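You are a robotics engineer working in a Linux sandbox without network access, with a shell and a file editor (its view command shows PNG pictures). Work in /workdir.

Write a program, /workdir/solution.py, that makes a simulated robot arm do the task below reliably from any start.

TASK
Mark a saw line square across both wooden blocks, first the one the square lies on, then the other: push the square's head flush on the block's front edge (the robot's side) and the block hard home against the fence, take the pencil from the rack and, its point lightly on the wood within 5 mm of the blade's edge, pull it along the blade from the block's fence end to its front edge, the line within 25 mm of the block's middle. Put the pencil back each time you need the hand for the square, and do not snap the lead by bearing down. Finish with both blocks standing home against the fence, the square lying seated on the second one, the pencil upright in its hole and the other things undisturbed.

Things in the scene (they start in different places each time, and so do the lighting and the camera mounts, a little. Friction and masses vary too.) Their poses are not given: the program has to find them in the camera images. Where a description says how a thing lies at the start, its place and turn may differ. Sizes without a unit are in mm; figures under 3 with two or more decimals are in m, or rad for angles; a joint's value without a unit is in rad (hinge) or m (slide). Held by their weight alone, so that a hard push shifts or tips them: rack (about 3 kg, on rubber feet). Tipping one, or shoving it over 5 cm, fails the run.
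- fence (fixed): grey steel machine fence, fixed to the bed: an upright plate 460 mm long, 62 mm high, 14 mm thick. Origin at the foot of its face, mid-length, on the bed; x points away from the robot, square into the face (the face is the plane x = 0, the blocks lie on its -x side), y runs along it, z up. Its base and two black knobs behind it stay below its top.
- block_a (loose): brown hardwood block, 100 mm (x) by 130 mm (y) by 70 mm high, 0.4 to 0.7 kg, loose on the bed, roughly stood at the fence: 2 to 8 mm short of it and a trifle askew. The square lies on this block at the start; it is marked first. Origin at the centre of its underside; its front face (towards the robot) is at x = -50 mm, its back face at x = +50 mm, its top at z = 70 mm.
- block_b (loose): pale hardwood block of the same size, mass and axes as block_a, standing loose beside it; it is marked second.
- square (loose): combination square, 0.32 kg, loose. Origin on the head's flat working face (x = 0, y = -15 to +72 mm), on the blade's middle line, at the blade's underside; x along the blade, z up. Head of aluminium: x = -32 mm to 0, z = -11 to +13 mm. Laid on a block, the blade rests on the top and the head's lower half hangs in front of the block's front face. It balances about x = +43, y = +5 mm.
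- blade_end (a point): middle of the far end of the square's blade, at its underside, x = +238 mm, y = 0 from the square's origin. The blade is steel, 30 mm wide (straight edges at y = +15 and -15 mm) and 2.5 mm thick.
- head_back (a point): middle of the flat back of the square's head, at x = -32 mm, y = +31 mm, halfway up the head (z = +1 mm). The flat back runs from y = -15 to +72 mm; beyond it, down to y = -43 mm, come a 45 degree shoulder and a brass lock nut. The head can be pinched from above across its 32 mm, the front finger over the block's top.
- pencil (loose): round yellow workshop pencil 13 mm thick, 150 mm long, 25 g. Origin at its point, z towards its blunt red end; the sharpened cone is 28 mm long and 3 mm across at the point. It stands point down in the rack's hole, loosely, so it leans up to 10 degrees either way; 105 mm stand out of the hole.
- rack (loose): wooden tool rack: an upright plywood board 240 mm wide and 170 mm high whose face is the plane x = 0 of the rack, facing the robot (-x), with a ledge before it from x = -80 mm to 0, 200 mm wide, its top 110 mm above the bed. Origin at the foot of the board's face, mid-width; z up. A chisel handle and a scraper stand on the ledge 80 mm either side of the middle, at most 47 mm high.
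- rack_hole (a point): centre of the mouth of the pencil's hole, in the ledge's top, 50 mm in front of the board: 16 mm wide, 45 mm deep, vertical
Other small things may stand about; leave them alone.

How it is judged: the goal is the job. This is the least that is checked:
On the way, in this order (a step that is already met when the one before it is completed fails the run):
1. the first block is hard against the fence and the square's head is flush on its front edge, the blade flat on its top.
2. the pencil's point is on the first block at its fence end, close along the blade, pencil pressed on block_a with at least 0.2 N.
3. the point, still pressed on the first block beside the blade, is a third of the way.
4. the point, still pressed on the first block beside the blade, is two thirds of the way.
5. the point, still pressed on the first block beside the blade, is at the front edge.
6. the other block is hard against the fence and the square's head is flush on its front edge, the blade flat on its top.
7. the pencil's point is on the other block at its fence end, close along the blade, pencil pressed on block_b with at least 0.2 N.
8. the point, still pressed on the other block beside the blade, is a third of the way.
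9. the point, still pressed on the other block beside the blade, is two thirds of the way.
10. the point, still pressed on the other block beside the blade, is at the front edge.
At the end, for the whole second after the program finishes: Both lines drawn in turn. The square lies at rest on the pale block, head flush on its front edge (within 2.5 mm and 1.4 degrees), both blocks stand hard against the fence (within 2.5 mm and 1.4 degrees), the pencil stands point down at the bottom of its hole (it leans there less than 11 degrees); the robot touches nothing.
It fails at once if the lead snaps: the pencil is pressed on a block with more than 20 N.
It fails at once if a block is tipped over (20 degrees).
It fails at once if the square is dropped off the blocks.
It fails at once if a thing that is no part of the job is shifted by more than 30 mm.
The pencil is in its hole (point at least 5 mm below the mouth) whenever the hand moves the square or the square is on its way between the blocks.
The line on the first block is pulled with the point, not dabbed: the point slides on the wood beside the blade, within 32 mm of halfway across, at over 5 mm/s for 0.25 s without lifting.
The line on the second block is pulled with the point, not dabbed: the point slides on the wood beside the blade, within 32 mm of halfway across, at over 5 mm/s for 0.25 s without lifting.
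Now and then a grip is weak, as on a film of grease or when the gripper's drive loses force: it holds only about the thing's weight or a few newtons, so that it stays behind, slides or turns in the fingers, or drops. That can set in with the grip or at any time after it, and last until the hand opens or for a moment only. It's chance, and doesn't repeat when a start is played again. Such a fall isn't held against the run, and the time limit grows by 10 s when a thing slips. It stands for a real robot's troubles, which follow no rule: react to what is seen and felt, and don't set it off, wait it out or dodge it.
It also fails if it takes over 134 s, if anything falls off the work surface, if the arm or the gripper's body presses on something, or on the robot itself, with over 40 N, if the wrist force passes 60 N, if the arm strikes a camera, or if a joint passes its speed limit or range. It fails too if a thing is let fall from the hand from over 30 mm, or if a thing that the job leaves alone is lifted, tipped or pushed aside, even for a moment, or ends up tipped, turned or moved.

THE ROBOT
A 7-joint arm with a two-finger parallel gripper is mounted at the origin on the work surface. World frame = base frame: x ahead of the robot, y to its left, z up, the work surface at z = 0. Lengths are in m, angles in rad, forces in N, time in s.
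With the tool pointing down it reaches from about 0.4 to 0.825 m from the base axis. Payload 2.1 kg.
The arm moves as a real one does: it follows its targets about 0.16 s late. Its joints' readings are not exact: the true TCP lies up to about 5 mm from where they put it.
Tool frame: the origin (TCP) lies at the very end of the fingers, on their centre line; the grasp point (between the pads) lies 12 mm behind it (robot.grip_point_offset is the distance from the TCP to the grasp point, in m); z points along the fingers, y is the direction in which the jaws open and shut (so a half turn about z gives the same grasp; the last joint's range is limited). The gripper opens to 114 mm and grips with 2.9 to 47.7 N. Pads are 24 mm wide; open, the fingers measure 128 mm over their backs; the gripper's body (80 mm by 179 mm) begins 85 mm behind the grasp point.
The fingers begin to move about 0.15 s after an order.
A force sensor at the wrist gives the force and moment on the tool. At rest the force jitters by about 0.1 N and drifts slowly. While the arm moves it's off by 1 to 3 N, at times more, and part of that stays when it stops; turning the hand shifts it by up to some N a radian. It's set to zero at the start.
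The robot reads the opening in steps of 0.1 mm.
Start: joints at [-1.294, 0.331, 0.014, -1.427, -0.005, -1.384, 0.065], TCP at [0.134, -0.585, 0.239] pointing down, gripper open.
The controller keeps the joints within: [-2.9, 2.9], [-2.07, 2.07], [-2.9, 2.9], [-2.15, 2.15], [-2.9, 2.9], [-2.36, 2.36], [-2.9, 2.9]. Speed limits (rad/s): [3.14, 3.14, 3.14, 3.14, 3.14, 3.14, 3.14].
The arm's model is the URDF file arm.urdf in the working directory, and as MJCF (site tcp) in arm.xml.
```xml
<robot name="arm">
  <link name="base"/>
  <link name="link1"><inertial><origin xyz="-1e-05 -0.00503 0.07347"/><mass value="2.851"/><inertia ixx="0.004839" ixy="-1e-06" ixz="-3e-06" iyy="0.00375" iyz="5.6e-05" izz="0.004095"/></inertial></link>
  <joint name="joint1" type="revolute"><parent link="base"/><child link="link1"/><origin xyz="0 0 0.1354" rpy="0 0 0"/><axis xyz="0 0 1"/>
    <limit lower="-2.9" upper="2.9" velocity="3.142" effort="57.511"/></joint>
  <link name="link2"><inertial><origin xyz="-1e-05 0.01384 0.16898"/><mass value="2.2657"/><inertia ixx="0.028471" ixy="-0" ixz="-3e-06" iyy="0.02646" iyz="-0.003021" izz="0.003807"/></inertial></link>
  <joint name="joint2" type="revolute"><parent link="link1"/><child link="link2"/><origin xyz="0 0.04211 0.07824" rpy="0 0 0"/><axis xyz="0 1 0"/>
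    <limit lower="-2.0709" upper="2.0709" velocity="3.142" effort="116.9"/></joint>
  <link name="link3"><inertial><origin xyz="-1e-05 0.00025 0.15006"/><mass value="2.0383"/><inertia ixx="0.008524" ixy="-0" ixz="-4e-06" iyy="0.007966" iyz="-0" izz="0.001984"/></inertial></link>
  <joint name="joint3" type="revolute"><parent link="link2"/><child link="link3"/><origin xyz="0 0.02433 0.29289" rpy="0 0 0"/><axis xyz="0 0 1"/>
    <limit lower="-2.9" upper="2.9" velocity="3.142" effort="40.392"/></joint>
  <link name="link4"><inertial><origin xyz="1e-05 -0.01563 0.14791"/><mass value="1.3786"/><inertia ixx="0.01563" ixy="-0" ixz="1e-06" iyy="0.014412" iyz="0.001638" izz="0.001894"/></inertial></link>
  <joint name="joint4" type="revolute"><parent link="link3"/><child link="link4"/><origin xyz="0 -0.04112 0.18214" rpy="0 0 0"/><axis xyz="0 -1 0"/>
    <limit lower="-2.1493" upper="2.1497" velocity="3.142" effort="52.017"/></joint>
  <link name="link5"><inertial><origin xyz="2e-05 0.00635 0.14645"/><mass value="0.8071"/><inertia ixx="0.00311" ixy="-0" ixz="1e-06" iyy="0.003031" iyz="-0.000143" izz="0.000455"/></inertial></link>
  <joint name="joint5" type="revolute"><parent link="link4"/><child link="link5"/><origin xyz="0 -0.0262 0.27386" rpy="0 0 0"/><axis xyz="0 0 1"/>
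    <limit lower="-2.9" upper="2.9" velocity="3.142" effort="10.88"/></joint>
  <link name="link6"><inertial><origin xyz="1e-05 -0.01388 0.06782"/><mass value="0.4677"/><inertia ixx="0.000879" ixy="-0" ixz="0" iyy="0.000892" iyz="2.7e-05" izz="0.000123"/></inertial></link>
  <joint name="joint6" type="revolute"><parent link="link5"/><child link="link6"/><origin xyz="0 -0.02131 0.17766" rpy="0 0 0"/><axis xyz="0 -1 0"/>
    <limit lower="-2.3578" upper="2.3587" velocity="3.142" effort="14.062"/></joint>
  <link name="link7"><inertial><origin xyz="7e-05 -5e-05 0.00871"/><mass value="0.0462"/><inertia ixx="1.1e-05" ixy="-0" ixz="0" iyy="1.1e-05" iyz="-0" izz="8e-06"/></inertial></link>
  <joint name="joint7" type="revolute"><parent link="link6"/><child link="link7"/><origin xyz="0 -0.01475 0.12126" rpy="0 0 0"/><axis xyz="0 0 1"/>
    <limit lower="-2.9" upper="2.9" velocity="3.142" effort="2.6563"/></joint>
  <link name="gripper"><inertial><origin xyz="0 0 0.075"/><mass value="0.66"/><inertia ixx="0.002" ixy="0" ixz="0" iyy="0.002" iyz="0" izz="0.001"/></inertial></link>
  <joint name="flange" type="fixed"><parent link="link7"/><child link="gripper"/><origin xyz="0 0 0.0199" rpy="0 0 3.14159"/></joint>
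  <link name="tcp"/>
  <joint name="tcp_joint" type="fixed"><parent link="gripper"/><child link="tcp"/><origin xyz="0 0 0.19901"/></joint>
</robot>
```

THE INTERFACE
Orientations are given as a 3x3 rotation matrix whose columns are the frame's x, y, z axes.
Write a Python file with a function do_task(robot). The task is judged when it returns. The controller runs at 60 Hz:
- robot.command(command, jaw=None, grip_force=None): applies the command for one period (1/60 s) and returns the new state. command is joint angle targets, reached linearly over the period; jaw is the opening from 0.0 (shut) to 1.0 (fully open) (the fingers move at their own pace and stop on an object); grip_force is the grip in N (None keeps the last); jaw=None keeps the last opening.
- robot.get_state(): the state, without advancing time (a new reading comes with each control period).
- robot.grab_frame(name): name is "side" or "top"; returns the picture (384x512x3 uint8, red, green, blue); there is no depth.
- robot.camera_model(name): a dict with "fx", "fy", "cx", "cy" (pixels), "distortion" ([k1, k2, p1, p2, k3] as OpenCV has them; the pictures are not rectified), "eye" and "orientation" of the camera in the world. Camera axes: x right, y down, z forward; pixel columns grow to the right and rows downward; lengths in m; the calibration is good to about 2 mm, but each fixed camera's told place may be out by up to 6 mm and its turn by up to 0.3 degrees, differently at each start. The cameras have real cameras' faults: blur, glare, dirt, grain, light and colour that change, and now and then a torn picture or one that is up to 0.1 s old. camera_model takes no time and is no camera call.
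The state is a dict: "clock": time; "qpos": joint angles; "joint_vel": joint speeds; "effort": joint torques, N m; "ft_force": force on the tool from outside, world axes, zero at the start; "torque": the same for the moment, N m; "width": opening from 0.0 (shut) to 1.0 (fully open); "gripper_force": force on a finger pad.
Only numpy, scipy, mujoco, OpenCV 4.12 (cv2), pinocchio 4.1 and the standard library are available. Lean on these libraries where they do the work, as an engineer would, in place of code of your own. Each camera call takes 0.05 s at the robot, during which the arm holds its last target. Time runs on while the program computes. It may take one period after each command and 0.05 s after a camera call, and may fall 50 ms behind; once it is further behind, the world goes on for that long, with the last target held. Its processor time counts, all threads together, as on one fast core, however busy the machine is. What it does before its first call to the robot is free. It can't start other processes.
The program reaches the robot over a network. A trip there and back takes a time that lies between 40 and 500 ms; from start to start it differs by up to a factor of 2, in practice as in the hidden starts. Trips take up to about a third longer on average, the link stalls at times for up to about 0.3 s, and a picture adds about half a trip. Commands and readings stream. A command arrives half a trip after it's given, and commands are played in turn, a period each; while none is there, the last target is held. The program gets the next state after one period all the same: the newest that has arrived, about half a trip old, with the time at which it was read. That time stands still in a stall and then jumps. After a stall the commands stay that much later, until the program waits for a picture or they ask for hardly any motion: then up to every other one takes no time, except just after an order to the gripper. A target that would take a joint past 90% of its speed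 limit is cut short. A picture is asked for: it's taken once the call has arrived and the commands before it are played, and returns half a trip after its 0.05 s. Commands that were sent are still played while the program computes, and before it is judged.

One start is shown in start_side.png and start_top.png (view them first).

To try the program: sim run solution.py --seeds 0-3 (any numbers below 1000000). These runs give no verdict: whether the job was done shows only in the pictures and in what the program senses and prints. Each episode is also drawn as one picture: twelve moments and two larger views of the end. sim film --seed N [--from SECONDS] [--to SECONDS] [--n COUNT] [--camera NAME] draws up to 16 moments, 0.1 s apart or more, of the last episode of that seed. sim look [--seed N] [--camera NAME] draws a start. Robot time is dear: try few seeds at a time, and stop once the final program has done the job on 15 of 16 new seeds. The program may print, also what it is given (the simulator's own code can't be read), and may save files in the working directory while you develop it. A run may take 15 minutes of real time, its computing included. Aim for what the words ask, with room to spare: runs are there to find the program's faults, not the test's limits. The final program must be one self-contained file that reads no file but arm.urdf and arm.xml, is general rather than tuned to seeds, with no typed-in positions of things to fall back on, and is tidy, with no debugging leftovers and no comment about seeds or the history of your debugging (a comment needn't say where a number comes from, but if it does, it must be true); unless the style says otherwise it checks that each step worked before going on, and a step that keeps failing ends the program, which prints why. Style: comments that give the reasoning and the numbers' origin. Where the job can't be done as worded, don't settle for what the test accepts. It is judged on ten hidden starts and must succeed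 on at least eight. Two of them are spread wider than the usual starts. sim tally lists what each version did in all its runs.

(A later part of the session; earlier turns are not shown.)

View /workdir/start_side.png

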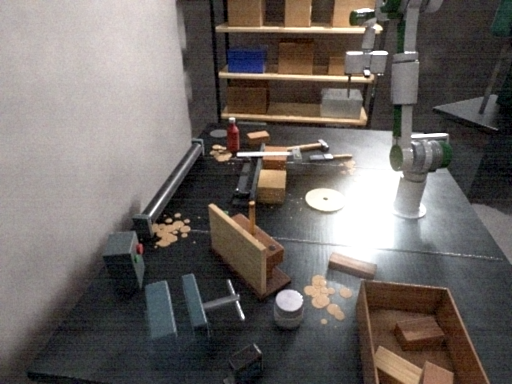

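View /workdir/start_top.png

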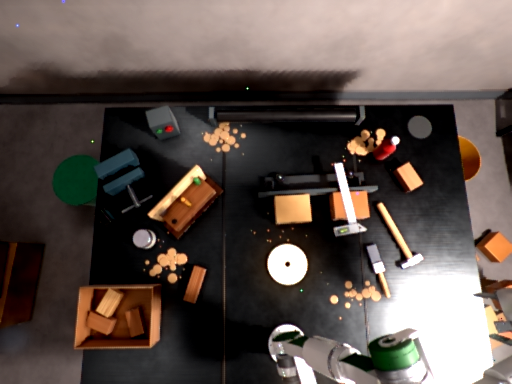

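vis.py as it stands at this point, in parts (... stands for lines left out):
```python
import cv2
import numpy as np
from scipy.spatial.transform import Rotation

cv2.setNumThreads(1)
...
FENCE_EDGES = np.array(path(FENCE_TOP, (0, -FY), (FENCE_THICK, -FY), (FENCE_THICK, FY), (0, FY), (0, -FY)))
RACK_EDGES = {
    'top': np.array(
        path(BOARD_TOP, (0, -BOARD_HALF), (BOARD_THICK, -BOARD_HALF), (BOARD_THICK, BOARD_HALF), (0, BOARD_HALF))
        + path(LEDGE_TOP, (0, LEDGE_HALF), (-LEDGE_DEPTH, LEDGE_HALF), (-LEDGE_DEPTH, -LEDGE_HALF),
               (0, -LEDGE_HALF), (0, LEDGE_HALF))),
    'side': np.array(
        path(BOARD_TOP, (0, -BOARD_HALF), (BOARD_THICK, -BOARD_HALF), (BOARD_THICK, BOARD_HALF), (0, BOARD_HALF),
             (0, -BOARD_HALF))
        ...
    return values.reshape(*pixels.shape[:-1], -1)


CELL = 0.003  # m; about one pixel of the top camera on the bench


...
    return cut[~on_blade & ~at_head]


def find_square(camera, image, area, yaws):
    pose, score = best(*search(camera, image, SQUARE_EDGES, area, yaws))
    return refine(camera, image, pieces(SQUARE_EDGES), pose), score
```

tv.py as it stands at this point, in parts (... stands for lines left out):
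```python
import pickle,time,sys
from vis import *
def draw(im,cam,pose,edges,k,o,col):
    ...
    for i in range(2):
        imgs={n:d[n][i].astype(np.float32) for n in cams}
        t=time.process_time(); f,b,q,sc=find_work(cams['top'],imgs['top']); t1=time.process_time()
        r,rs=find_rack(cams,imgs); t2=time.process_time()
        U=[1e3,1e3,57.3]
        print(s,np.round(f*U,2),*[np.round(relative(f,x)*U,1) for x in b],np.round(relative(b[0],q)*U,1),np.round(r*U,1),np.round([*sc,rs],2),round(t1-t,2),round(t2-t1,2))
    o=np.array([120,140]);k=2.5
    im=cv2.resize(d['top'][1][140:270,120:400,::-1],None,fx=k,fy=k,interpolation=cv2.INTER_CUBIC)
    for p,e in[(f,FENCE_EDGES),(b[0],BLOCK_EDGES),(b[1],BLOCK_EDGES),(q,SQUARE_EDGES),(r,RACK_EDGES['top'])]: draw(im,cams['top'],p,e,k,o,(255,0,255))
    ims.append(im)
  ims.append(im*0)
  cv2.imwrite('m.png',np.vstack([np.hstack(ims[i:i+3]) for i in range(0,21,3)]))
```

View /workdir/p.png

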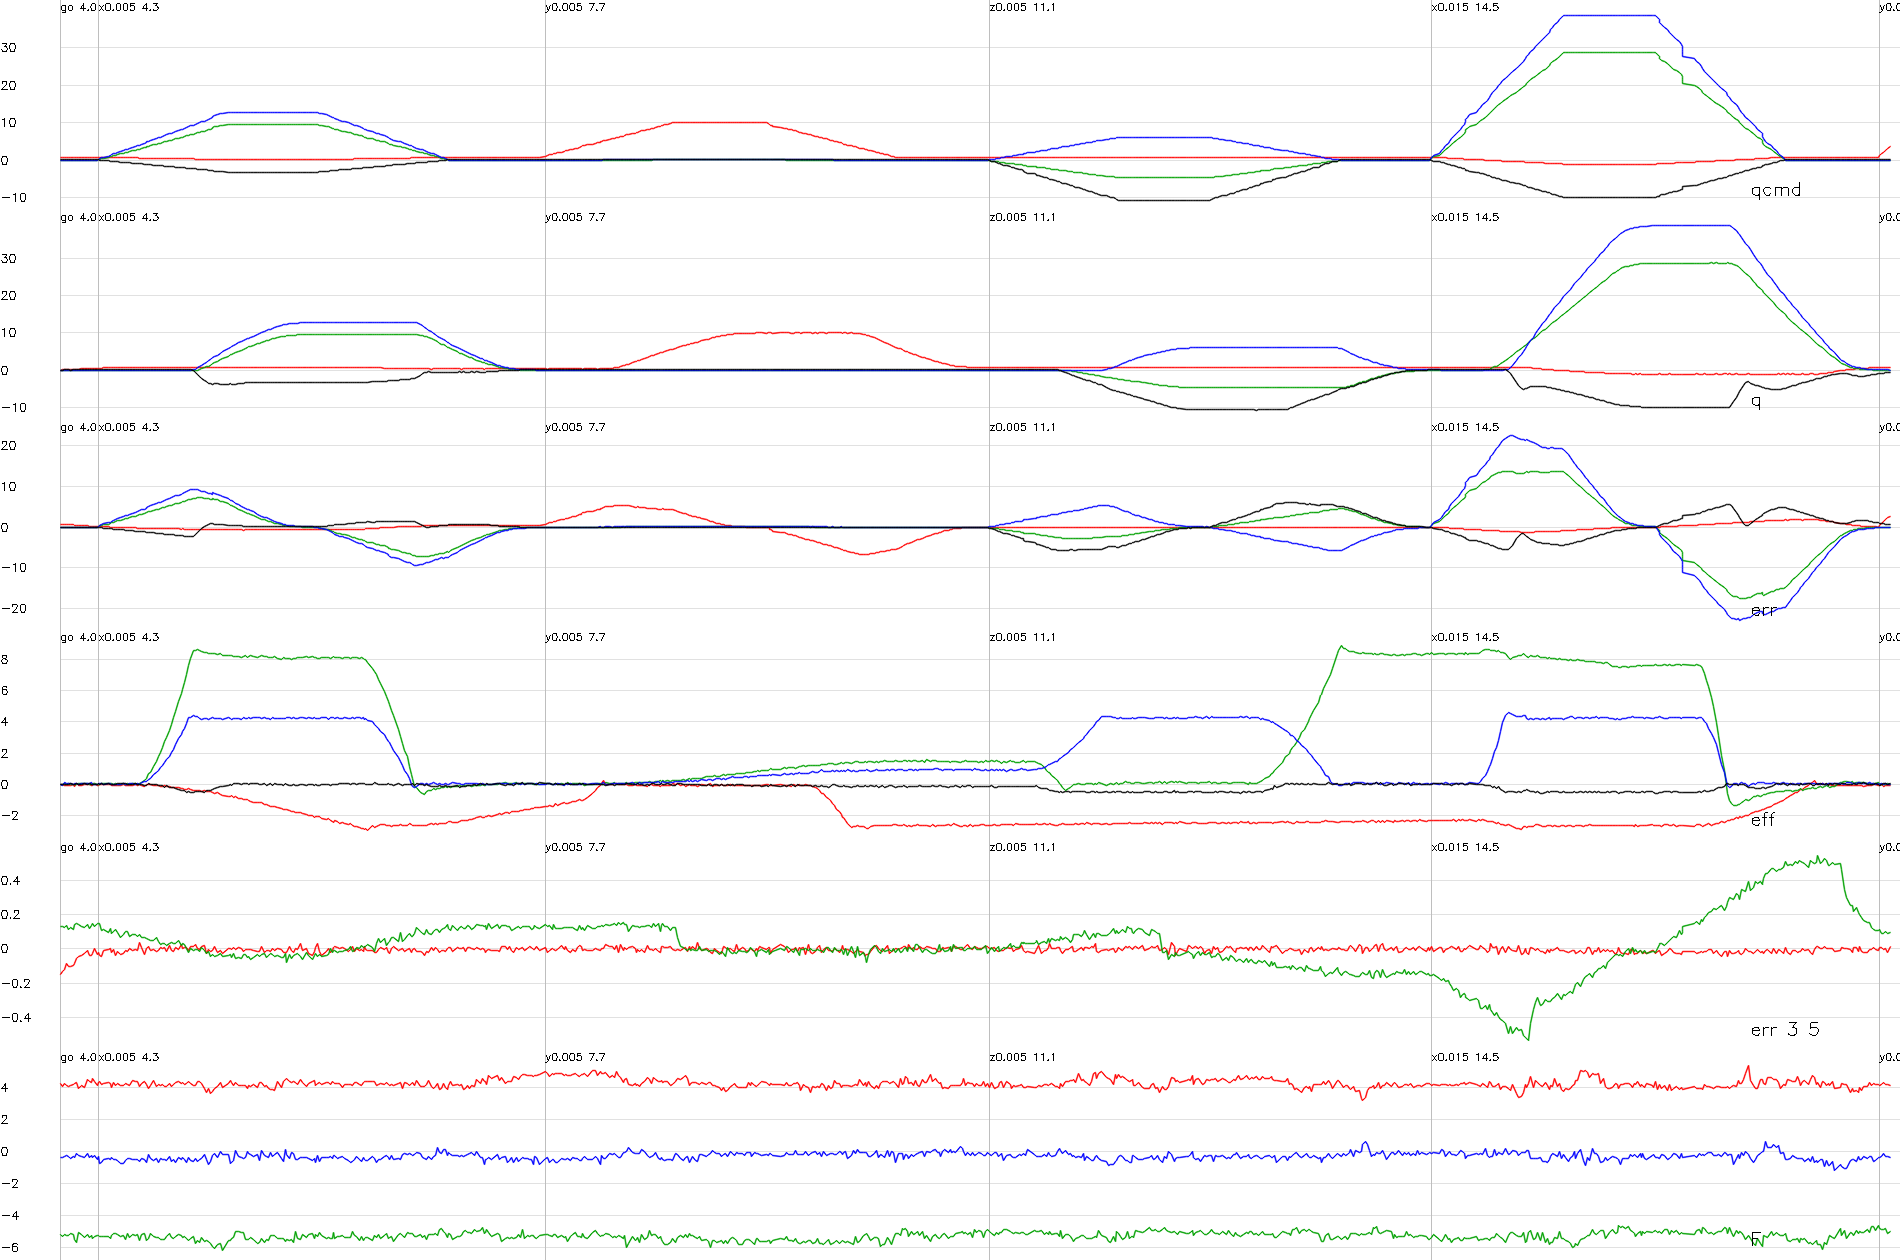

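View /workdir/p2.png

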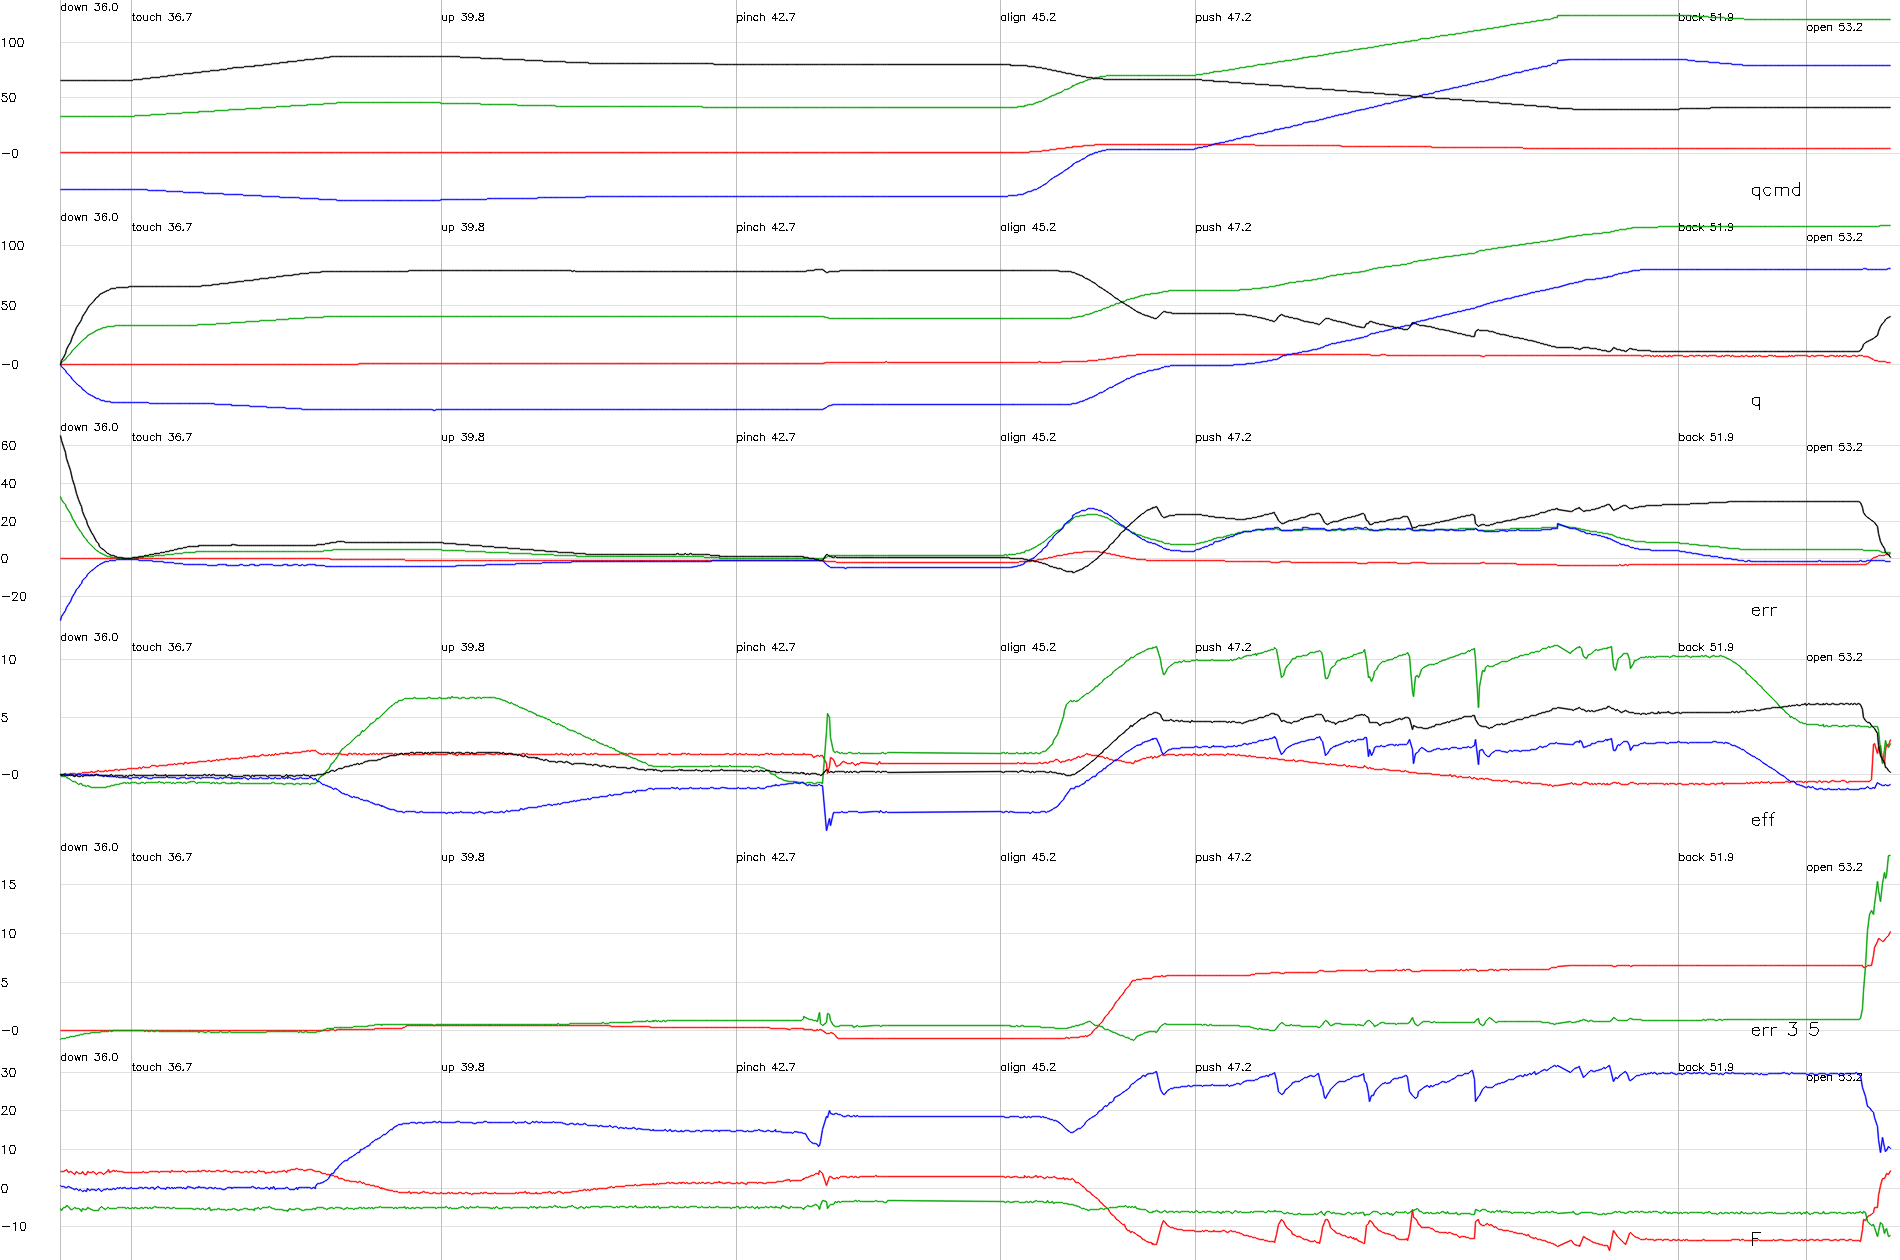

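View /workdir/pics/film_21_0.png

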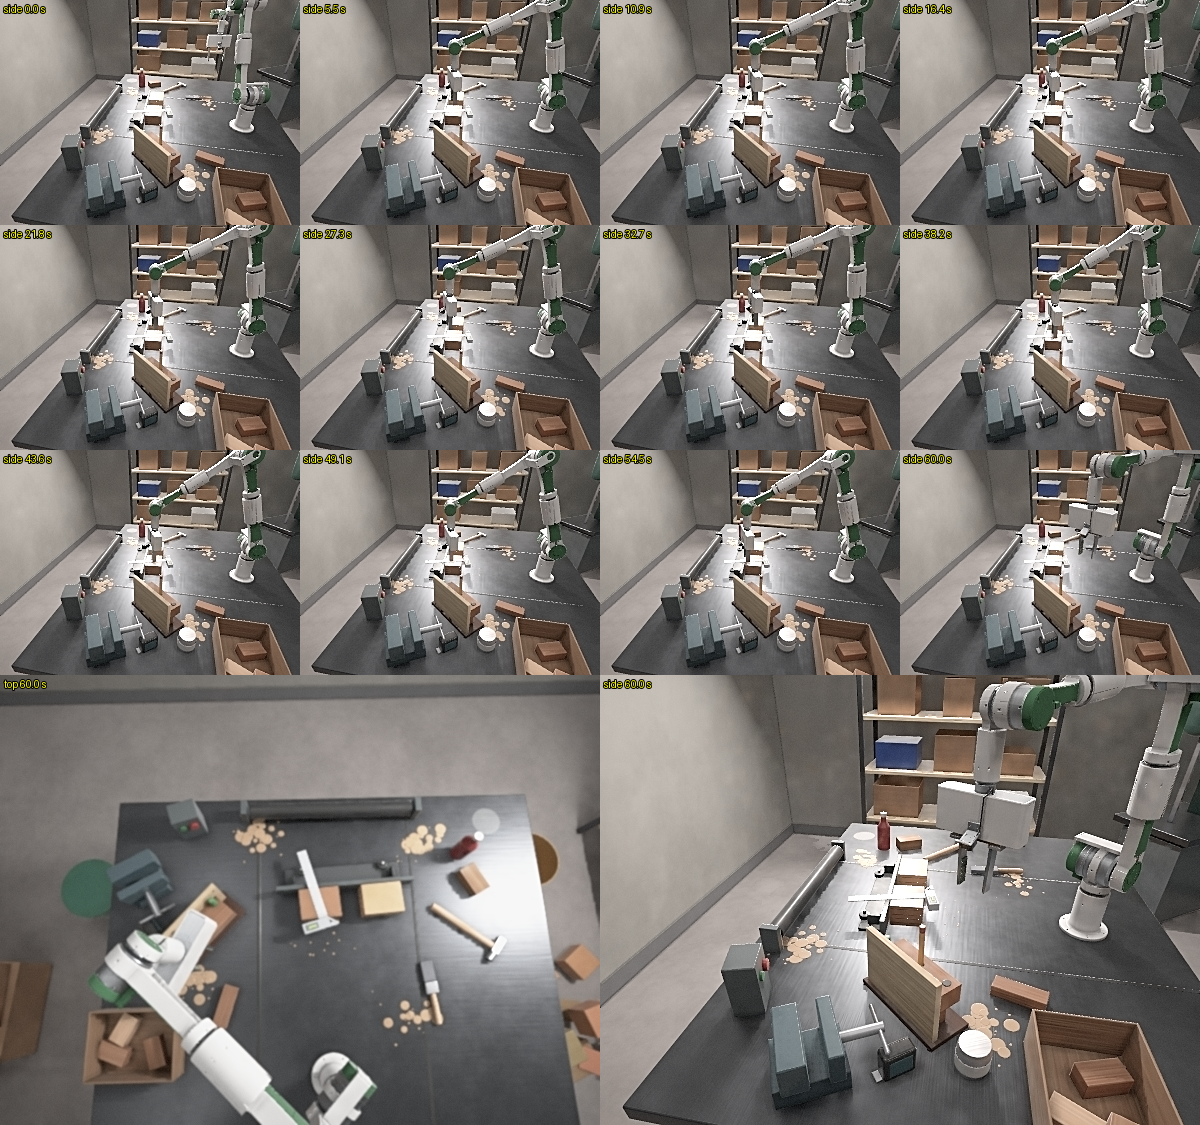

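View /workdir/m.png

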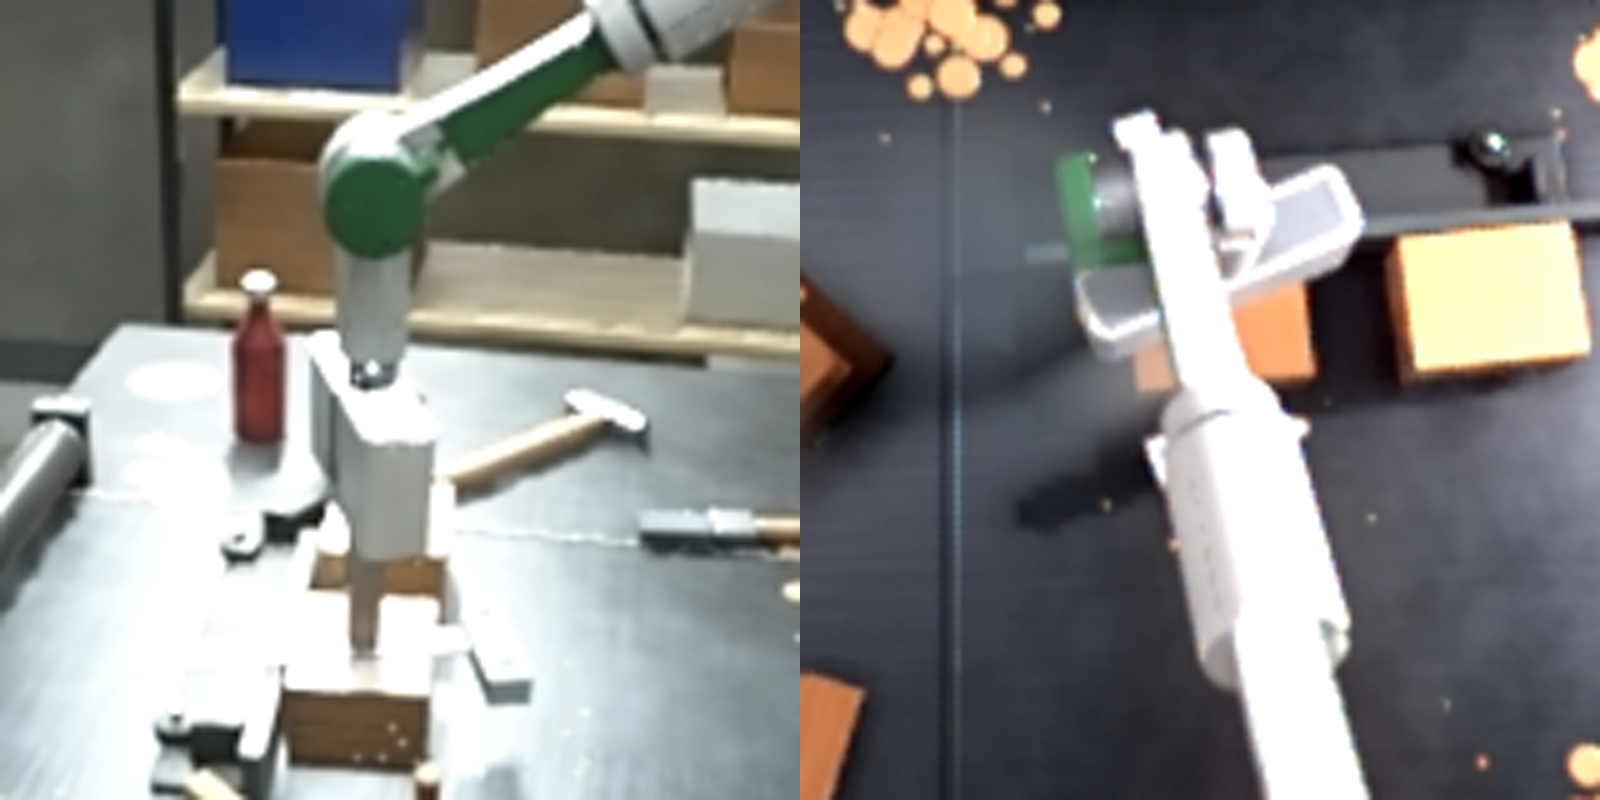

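```bash
cd /workdir; python - <<'E'
s=open('vis.py').read()
a=s.index('CELL = 0.003'); b=s.index('def best(')
s=s[:a]+'''FINE, COARSE = 0.003, 0.005  # m; search grids. A pixel of the top camera covers about 3.5 mm


def edge_fields(camera, image, xs, ys, z, cell):
    """Edges on a level plane as two complex fields, near 1 in size wherever there is any clear edge.

    The first holds twice the edge normal's angle, so any change of colour counts. The second points to the
    brighter side. Both are divided by the contrast nearby, so that the light hardly matters.
    """
    grid = np.stack(np.meshgrid(xs, ys, [z], indexing='ij'), -1)[:, :, 0]
    flat = sample(cv2.GaussianBlur(image, (0, 0), 230 * cell), camera.project(grid))
    slope = cv2.Sobel(flat, -1, 0, 1) + 1j * cv2.Sobel(flat, -1, 1, 0)
    energy = (slope.real ** 2 + slope.imag ** 2).sum(-1)
    energy += 2 * np.median(energy) + 0.3 * cv2.GaussianBlur(energy, (0, 0), 0.012 / cell) + 20
    return (slope ** 2).sum(-1) / energy, slope.sum(-1) / np.sqrt(3 * energy)


def search(camera, image, edges, area, yaws, cell=FINE):
    """Slide and turn the level outline of a bright thing over area = (x0, x1, y0, y1).

    Returns the best score at each place (1 is a perfect match) and the pose that has it.
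    """
    reach = int(np.linalg.norm(edges[..., :2], axis=-1).max() / cell) + 2
    xs, ys = (low + cell * np.arange(-reach, int((high - low) / cell) + reach + 1)
              for low, high in (area[:2], area[2:]))
    shape = fft.next_fast_len(len(xs)), fft.next_fast_len(len(ys))
    cut = pieces(edges, cell / 2)
    points, along = cut.mean(1), cut[:, 1] - cut[:, 0]
    inward = np.arctan2(along[:, 1], along[:, 0]) + np.pi / 2
    spectra = [(points[:, 2] == z, order, fft.fft2(field, shape)) for z in set(points[:, 2])
               for order, field in zip((2, 1), edge_fields(camera, image, xs, ys, z, cell))]
    scores = []
    for yaw in yaws:
        cells = np.round(place((0, 0, yaw), points)[:, :2] / cell).astype(int)
        product = 0
        for level, order, spectrum in spectra:
            template = np.zeros(shape, np.complex64)
            np.add.at(template, tuple(cells[level].T), np.exp(1j * order * (inward[level] + yaw)))
            product = product + spectrum * fft.fft2(template).conj()
        scores.append(fft.ifft2(product).real[reach:len(xs) - reach, reach:len(ys) - reach] / (2 * len(points)))
    x, y = np.meshgrid(xs[reach:-reach], ys[reach:-reach], indexing='ij')
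    return np.max(scores, 0), np.stack([x, y, np.asarray(yaws)[np.argmax(scores, 0)]], -1)


'''+s[b:]
s=s.replace('from scipy.spatial','from scipy import fft\nfrom scipy.spatial')
a=s.index('def find_square(')
s=s[:a]+'''def locate(camera, image, edges, guess, radius, degrees):
    """Pose and match score of a thing that lies within a radius and an angle of a guess."""
    pose, score = best(*search(camera, image, edges, around(guess, radius), fan(guess[2], degrees, 2)))
    return refine(camera, image, pieces(edges), pose), score


# Things lie where the arm can work on them: ahead of it, and at most 0.825 m out.
WORK_AREA = (0.35, 0.75, -0.45, 0.45)
RACK_AREA = (0.20, 0.80, -0.65, 0.65)


def find_work(camera, image):
    """Poses of the fence, of both blocks in marking order and of the square, and their match scores."""
    scores, poses = search(camera, image, BLOCK_EDGES, WORK_AREA, fan(0, 20, 4), COARSE)
    peaks = (scores == cv2.dilate(scores, np.ones((9, 9)))).nonzero()
    order = np.argsort(-scores[peaks])[:15]
    found = list(zip(poses[peaks][order], scores[peaks][order]))
    pairs = [(s + t, a, b) for a, s in found for b, t in found  # side by side along a fence of known length
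             if BLOCK_Y + 0.01 < relative(a, b)[1] < FENCE_LENGTH - BLOCK_Y and abs(relative(a, b)[0]) < 0.025
             and abs(a[2] - b[2]) < 0.15]
    if not pairs:
        return None
    pair_score, right, left = max(pairs, key=lambda pair: pair[0])
    row = np.append((right + left)[:2] / 2, np.arctan2(right[0] - left[0], left[1] - right[1]))
    squares = [best(*search(camera, image, SQUARE_EDGES, around(compose(block, (-BX - 0.015, 0, 0)), 0.045),
                            fan(row[2], 24, 2), COARSE)) for block in (right, left)]
    first = int(squares[1][1] > squares[0][1])
    square, square_score = locate(camera, image, SQUARE_EDGES, squares[first][0], 0.006, 2)
    blocks = [refine(camera, image, uncovered(pieces(BLOCK_EDGES), block, square), (*block[:2], row[2]))
              for block in ((right, left)[first], (right, left)[1 - first])]

    # The blocks stand 2 to 8 mm short of the fence, which tells its plate from the lines of its base.
    scores, poses = search(camera, image, FENCE_EDGES, around(compose(row, (BX + 0.005, 0, 0)), 0.04),
                           fan(row[2], 3, 0.6))
    gaps = (poses[..., :2] - row[:2]) @ [np.cos(row[2]), np.sin(row[2])] - BX
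    fence, fence_score = best(scores * (np.abs(gaps - 0.005) < 0.008), poses)
    cut = uncovered(pieces(FENCE_EDGES), fence, square)
    for block in blocks:  # the blocks hide the face's upper edge
        seen = place(relative(block, fence), cut)
        cut = cut[~((cut[:, :, 0] < 1e-6) & (np.abs(seen[..., 1]) < BY + 0.01)).any(1)]
    fence = refine(camera, image, cut, fence)
    return fence, blocks, square, (pair_score / 2, square_score, fence_score)


def find_rack(camera, image):
    """The rack's pose and its match score."""
    scores, poses = search(camera, image, RACK_EDGES['top'], RACK_AREA, fan(0, 78, 6), 0.007)
    facing = np.abs(poses[..., 2] - np.arctan2(poses[..., 1], poses[..., 0])) < np.radians(45)  # it faces the robot
    return locate(camera, image, RACK_EDGES['top'], best(scores * facing, poses)[0], 0.015, 6)
'''
s=s.replace('''        path(BOARD_TOP, (0, -BOARD_HALF), (BOARD_THICK, -BOARD_HALF), (BOARD_THICK, BOARD_HALF), (0, BOARD_HALF))
        + path(LEDGE_TOP, (0, LEDGE_HALF), (-LEDGE_DEPTH, LEDGE_HALF), (-LEDGE_DEPTH, -LEDGE_HALF),
               (0, -LEDGE_HALF), (0, LEDGE_HALF))),''','''        path(BOARD_TOP, (0, -BOARD_HALF), (BOARD_THICK, -BOARD_HALF), (BOARD_THICK, BOARD_HALF), (0, BOARD_HALF))
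        + path(LEDGE_TOP, (0, LEDGE_HALF), (-LEDGE_DEPTH, LEDGE_HALF), (-LEDGE_DEPTH, -LEDGE_HALF),
               (0, -LEDGE_HALF))
        + path(LEDGE_TOP, (0, LEDGE_HALF), (0, -LEDGE_HALF))),  # the board's pale face is brighter than the ledge''')
open('vis.py','w').write(s)
s=open('tv.py').read().replace("find_rack(cams,imgs)","find_rack(cams['top'],imgs['top'])").replace("import pickle","import numpy as np; np.set_printoptions(suppress=True)\nimport pickle")
s=s.replace("    ims.append(im)\n","""    ims.append(im)
    o=np.array([190,190]);k=4
    im=cv2.resize(d['side'][1][190:330,190:330,::-1],None,fx=k,fy=k,interpolation=cv2.INTER_CUBIC)
    c=cams['side']; cut=pieces(RACK_EDGES['side'])
    def mod(p): return [c.project(place((r[0],r[1],r[2]+p[2]),cut+(cut[...,:1]>0.005)*np.array([p[3],0,0])))+p[:2]]
    p=fit_edges(mod,[imgs['side']],[0,0,0,0],[3,3,.02,.005],(5,3,2,1.3)); print('   side',np.round(p*[1,1,57.3,1e3],2)); c.shift=p[:2]
    draw(im,c,r,RACK_EDGES['side'],k,o,(255,0,255)); draw(im,c,r,np.array(post(-.05,0,.11,.215)),k,o,(255,0,0)); i2.append(im)
""").replace("  ims=[]","  ims=[];i2=[]")+"  cv2.imwrite('m2.png',np.vstack([np.hstack(i2[i:i+5]) for i in range(0,20,5)]))\n"
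open('tv.py','w').write(s)
E
OMP_NUM_THREADS=1 OPENBLAS_NUM_THREADS=1 python tv.py
```

View /workdir/m2.png

```text
0 [605.33 -58.3    3.2 ] [-54.5  90.3   1.2] [ -54.8 -115.9    0.8] [-72.1  -5.7  11. ] [496.4 429.7  47.2] [0.75 0.84 0.48 0.7 ] 0.18 0.11
0 [605.34 -58.34   3.2 ] [-54.5  90.3   1.2] [ -54.8 -115.9    0.8] [-72.1  -5.7  11. ] [496.4 429.7  47.2] [0.75 0.84 0.48 0.7 ] 0.19 0.11
   side [3.14 1.12 0.49 0.85]
1 [ 561.2  -103.96    3.62] [ -58.3 -119.2   -0.1] [-59.4 101.3   0.3] [-68.9  -4.3  -0.8] [507.1 443.7  44.5] [0.69 0.5  0.51 0.56] 0.19 0.1
1 [ 560.93 -103.91    3.63] [ -57.9 -119.2   -0.1] [-59.1 101.3   0.3] [-69.1  -4.4  -0.7] [507.1 443.7  44.6] [0.69 0.5  0.51 0.56] 0.17 0.11
   side [-1.05 -2.25 -0.22  0.94]
2 [ 548.05 -161.     -3.44] [ -56.7 -101.5   -1.1] [-56.5 112.   -0.5] [-70.6  -2.1  11.8] [582.9 336.7  37.7] [0.75 0.78 0.54 0.63] 0.22 0.13
2 [ 547.88 -161.16   -3.32] [ -56.7 -101.1   -1.1] [-56.2 112.   -0.7] [-70.7  -2.2  11.8] [583.1 336.7  37.7] [0.75 0.79 0.54 0.63] 0.24 0.11
   side [ 0.17  1.34 -0.45  1.54]
3 [580.11 -46.13   0.71] [ -55.4 -115.7   -1.4] [-57.6 104.9  -0.1] [-71.4   3.4   2.3] [450.1 410.   31.5] [0.77 0.85 0.59 0.61] 0.23 0.15
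3 [580.05 -45.81   0.71] [ -55.4 -116.    -1.4] [-57.5 104.6  -0.1] [-71.5   3.5   2.2] [450.  410.1  31.5] [0.77 0.85 0.58 0.61] 0.23 0.12
   side [ 0.33  0.59 -0.16  0.22]
4 [597.04 -97.85  -3.69] [ -54.8 -101.9   -0.7] [-55.6 102.2  -0.1] [-69.1   9.4  11.6] [517.2 338.5  43.3] [0.75 0.82 0.5  0.64] 0.2 0.11
4 [597.06 -97.75  -3.69] [ -54.8 -102.    -0.7] [-55.5 102.2  -0. ] [-69.    9.2  11.7] [517.3 338.4  43.3] [0.75 0.82 0.51 0.64] 0.18 0.09
   side [-1.42  1.23  0.14  0.53]
5 [602.23  52.99  -2.08] [-57.6 101.7  -1.8] [-58.  -88.3  -0.7] [-68.5   6.5   4. ] [458.3 410.1  41. ] [0.74 0.79 0.64 0.6 ] 0.16 0.09
5 [602.21  53.    -2.09] [-57.6 101.7  -1.7] [-57.9 -88.4  -0.7] [-68.5   6.5   4. ] [458.3 410.1  41.1] [0.74 0.79 0.64 0.6 ] 0.16 0.11
   side [ 0.9  -0.17  0.21  3.23]
6 [554.93  -1.8   -0.74] [-54.7 110.4   0.4] [ -56.2 -114.6    0.7] [-67.7   7.2  -2.9] [389.  398.6  42.5] [0.76 0.78 0.48 0.64] 0.21 0.1
6 [555.03  -1.26  -0.74] [-55.  110.    0.6] [ -56.2 -115.1    0.3] [-67.1   6.9  -2.9] [388.9 398.6  42.7] [0.75 0.76 0.48 0.65] 0.18 0.09
   side [ 0.43  1.58 -0.81  2.16]
7 [622.28  38.75  -2.  ] [ -55.3 -104.7    0.5] [-56.7 116.8  -0.6] [-72.6  -0.6  12.2] [500.4 463.7  35.4] [0.76 0.83 0.55 0.74] 0.17 0.09
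7 [622.27  38.74  -2.  ] [ -55.3 -104.7    0.5] [-56.7 116.8  -0.7] [-72.6  -0.6  12.1] [500.4 463.7  35.4] [0.76 0.83 0.55 0.75] 0.15 0.09
   side [-1.39  1.05 -0.34  1.73]
8 [ 599.42 -103.44    1.97] [-55.1 102.8  -0.3] [ -57.1 -104.9   -0.3] [-74.9   4.9   1.3] [527.5 364.   46.9] [0.76 0.84 0.53 0.62] 0.15 0.09
8 [ 599.48 -103.36    1.95] [-54.9 102.8  -0.2] [ -56.7 -104.9   -0.4] [-74.6   5.1   1.2] [527.8 364.2  47.1] [0.75 0.81 0.56 0.62] 0.15 0.09
   side [ -2.33   1.65  -0.52 -15.06]
9 [602.15  11.53   3.19] [ -58.1 -105.     0.5] [-63.2 105.3  -0.6] [-68.6   3.9   3.9] [533.4 441.2  39.4] [0.65 0.5  0.54 0.53] 0.15 0.09
9 [602.23  11.27   3.23] [ -60.1 -104.8    2.1] [-64.9 105.6  -0.6] [-66.8   6.    2.3] [533.4 441.   39.4] [0.64 0.5  0.52 0.52] 0.16 0.09
   side [2.37 2.93 0.35 1.07]
10 [601.97 -38.42  -3.06] [-56.2 -89.9   1. ] [-56.   94.7  -0.1] [-69.8   6.1  -0.8] [467.2 402.6  35.2] [0.76 0.83 0.5  0.7 ] 0.16 0.09
10 [601.95 -38.61  -3.08] [-56.2 -89.8   1. ] [-56.   94.9  -0.1] [-69.8   6.1  -0.8] [467.2 403.1  35.2] [0.77 0.83 0.5  0.7 ] 0.16 0.09
   side [0.58 2.13 0.32 0.43]
11 [515.99  58.95  -3.7 ] [-58.1 116.9  -0.8] [ -39.9 -101.2   -0.2] [-75.1  -7.3   7.2] [401.1 435.9  48.5] [0.62 0.36 0.37 0.48] 0.15 0.1
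11 [641.02 206.99  -2.49] [-55.2 -68.   -6.3] [-50.6 147.8   3.4] [-38.8  31.9  21.8] [401.1 439.3  49.3] [0.35 0.18 0.16 0.34] 0.16 0.1
   side [-3.52 -2.41 -0.92  2.24]
12 [ 581.51 -133.03    1.52] [-57.2 106.4  -0.7] [-57.6 -91.6   0.1] [-69.3   3.8  -1.3] [533.9 397.2  43. ] [0.7  0.62 0.53 0.56] 0.16 0.09
12 [ 582.04 -133.06    1.54] [-57.9 106.5  -0.6] [-58.2 -91.6   0.1] [-69.2   4.   -1.5] [533.9 397.2  43. ] [0.7  0.61 0.53 0.56] 0.16 0.1
   side [ 0.09 -0.57  0.71  2.16]
13 [ 604.2  -102.82   -1.92] [-55.3 -90.3  -1.4] [-59.3 118.7   1. ] [-72.9   5.7   5.1] [546.5 277.8  35.9] [0.74 0.76 0.56 0.66] 0.2 0.11
13 [ 603.86 -102.43   -2.03] [-54.9 -90.7  -1.5] [-59.1 118.2   1.1] [-73.    5.7   5.1] [546.5 278.1  36. ] [0.74 0.76 0.55 0.63] 0.2 0.12
   side [ 2.7  -0.93  0.28  1.07]
14 [584.62 -67.04   2.91] [-57.6 106.6   0.1] [ -58.3 -103.3   -0.5] [-68.6  -3.8   1.4] [512.2 383.2  40. ] [0.7  0.65 0.63 0.61] 0.2 0.12
14 [584.66 -66.92   2.96] [-60.6 106.5   0.1] [ -58.4 -103.3   -0.8] [-65.9  -3.1   1.1] [512.  383.3  39.7] [0.74 0.7  0.6  0.58] 0.2 0.12
   side [-1.33 -1.94 -0.26  1.32]
15 [585.11  37.33  -3.66] [-56.3  94.7  -0.3] [-56.8 -89.8   1.2] [-67.8 -10.5   3.3] [457.6 381.1  37.2] [0.75 0.81 0.62 0.69] 0.19 0.11
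15 [585.16  37.4   -3.69] [-56.4  94.6  -0.3] [-56.6 -89.8   1.2] [-67.8 -10.4   3.3] [457.7 381.4  37.2] [0.76 0.81 0.62 0.7 ] 0.18 0.1
   side [1.49 0.4  0.07 1.53]
16 [ 606.34 -181.1     2.33] [-58.4 107.1   0.1] [-57.7 -90.6  -0.1] [-73.7  -4.7   2.2] [581.1 341.1  36.4] [0.71 0.61 0.59 0.61] 0.16 0.09
16 [ 606.19 -181.36    2.33] [-58.1 107.2   0. ] [-57.5 -90.4  -0. ] [-73.7  -4.8   2.2] [581.1 341.   36.4] [0.7  0.62 0.59 0.61] 0.15 0.09
   side [-2.04 -0.97 -0.15  2.26]
17 [585.01 -35.12  -1.13] [-57.4 100.7   0.3] [ -55.7 -119.8    1.2] [-67.1   6.    5.8] [482.5 352.9  34.4] [0.74 0.81 0.56 0.77] 0.16 0.09
17 [585.   -35.11  -1.13] [-57.4 100.7   0.2] [ -55.6 -119.9    1.2] [-67.1   6.    5.8] [482.6 352.9  34.4] [0.74 0.81 0.56 0.77] 0.16 0.09
   side [-1.44 -2.96  0.03  1.02]
18 [ 576.91 -112.57   -3.38] [-55.8 106.7  -0.2] [ -60.9 -116.3    1.6] [-67.    7.9   8.6] [565.  370.5  33.7] [0.6  0.66 0.55 0.56] 0.15 0.09
18 [ 576.9  -112.55   -3.34] [-55.6 106.7  -0.2] [ -61.1 -116.2    1.5] [-67.1   7.8   8.6] [565.  370.5  33.8] [0.6  0.66 0.55 0.56] 0.15 0.09
   side [ 0.87  1.52 -0.06  2.2 ]
19 [ 595.79 -124.85   -0.51] [-57.3 110.7  -0.8] [ -55.4 -100.2   -0.3] [-75.2  -4.   -1.4] [522.9 377.9  33.6] [0.73 0.82 0.55 0.75] 0.16 0.09
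19 [ 595.69 -124.87   -0.48] [-57.2 110.8  -0.8] [ -55.4 -100.1   -0.3] [-75.2  -4.   -1.4] [522.9 378.   33.6] [0.73 0.82 0.55 0.75] 0.16 0.09
   side [-0.46 -1.68 -0.32  0.97]
Traceback (most recent call last):
  File "/workdir/tv.py", line 30, in <module>
    cv2.imwrite('m.png',np.vstack([np.hstack(ims[i:i+3]) for i in range(0,21,3)]))
                                   ~~~~~~~~~^^^^^^^^^^^^
ValueError: all the input array dimensions except for the concatenation axis must match exactly, but along dimension 0, the array at index 0 has size 325 and the array at index 2 has size 560
```

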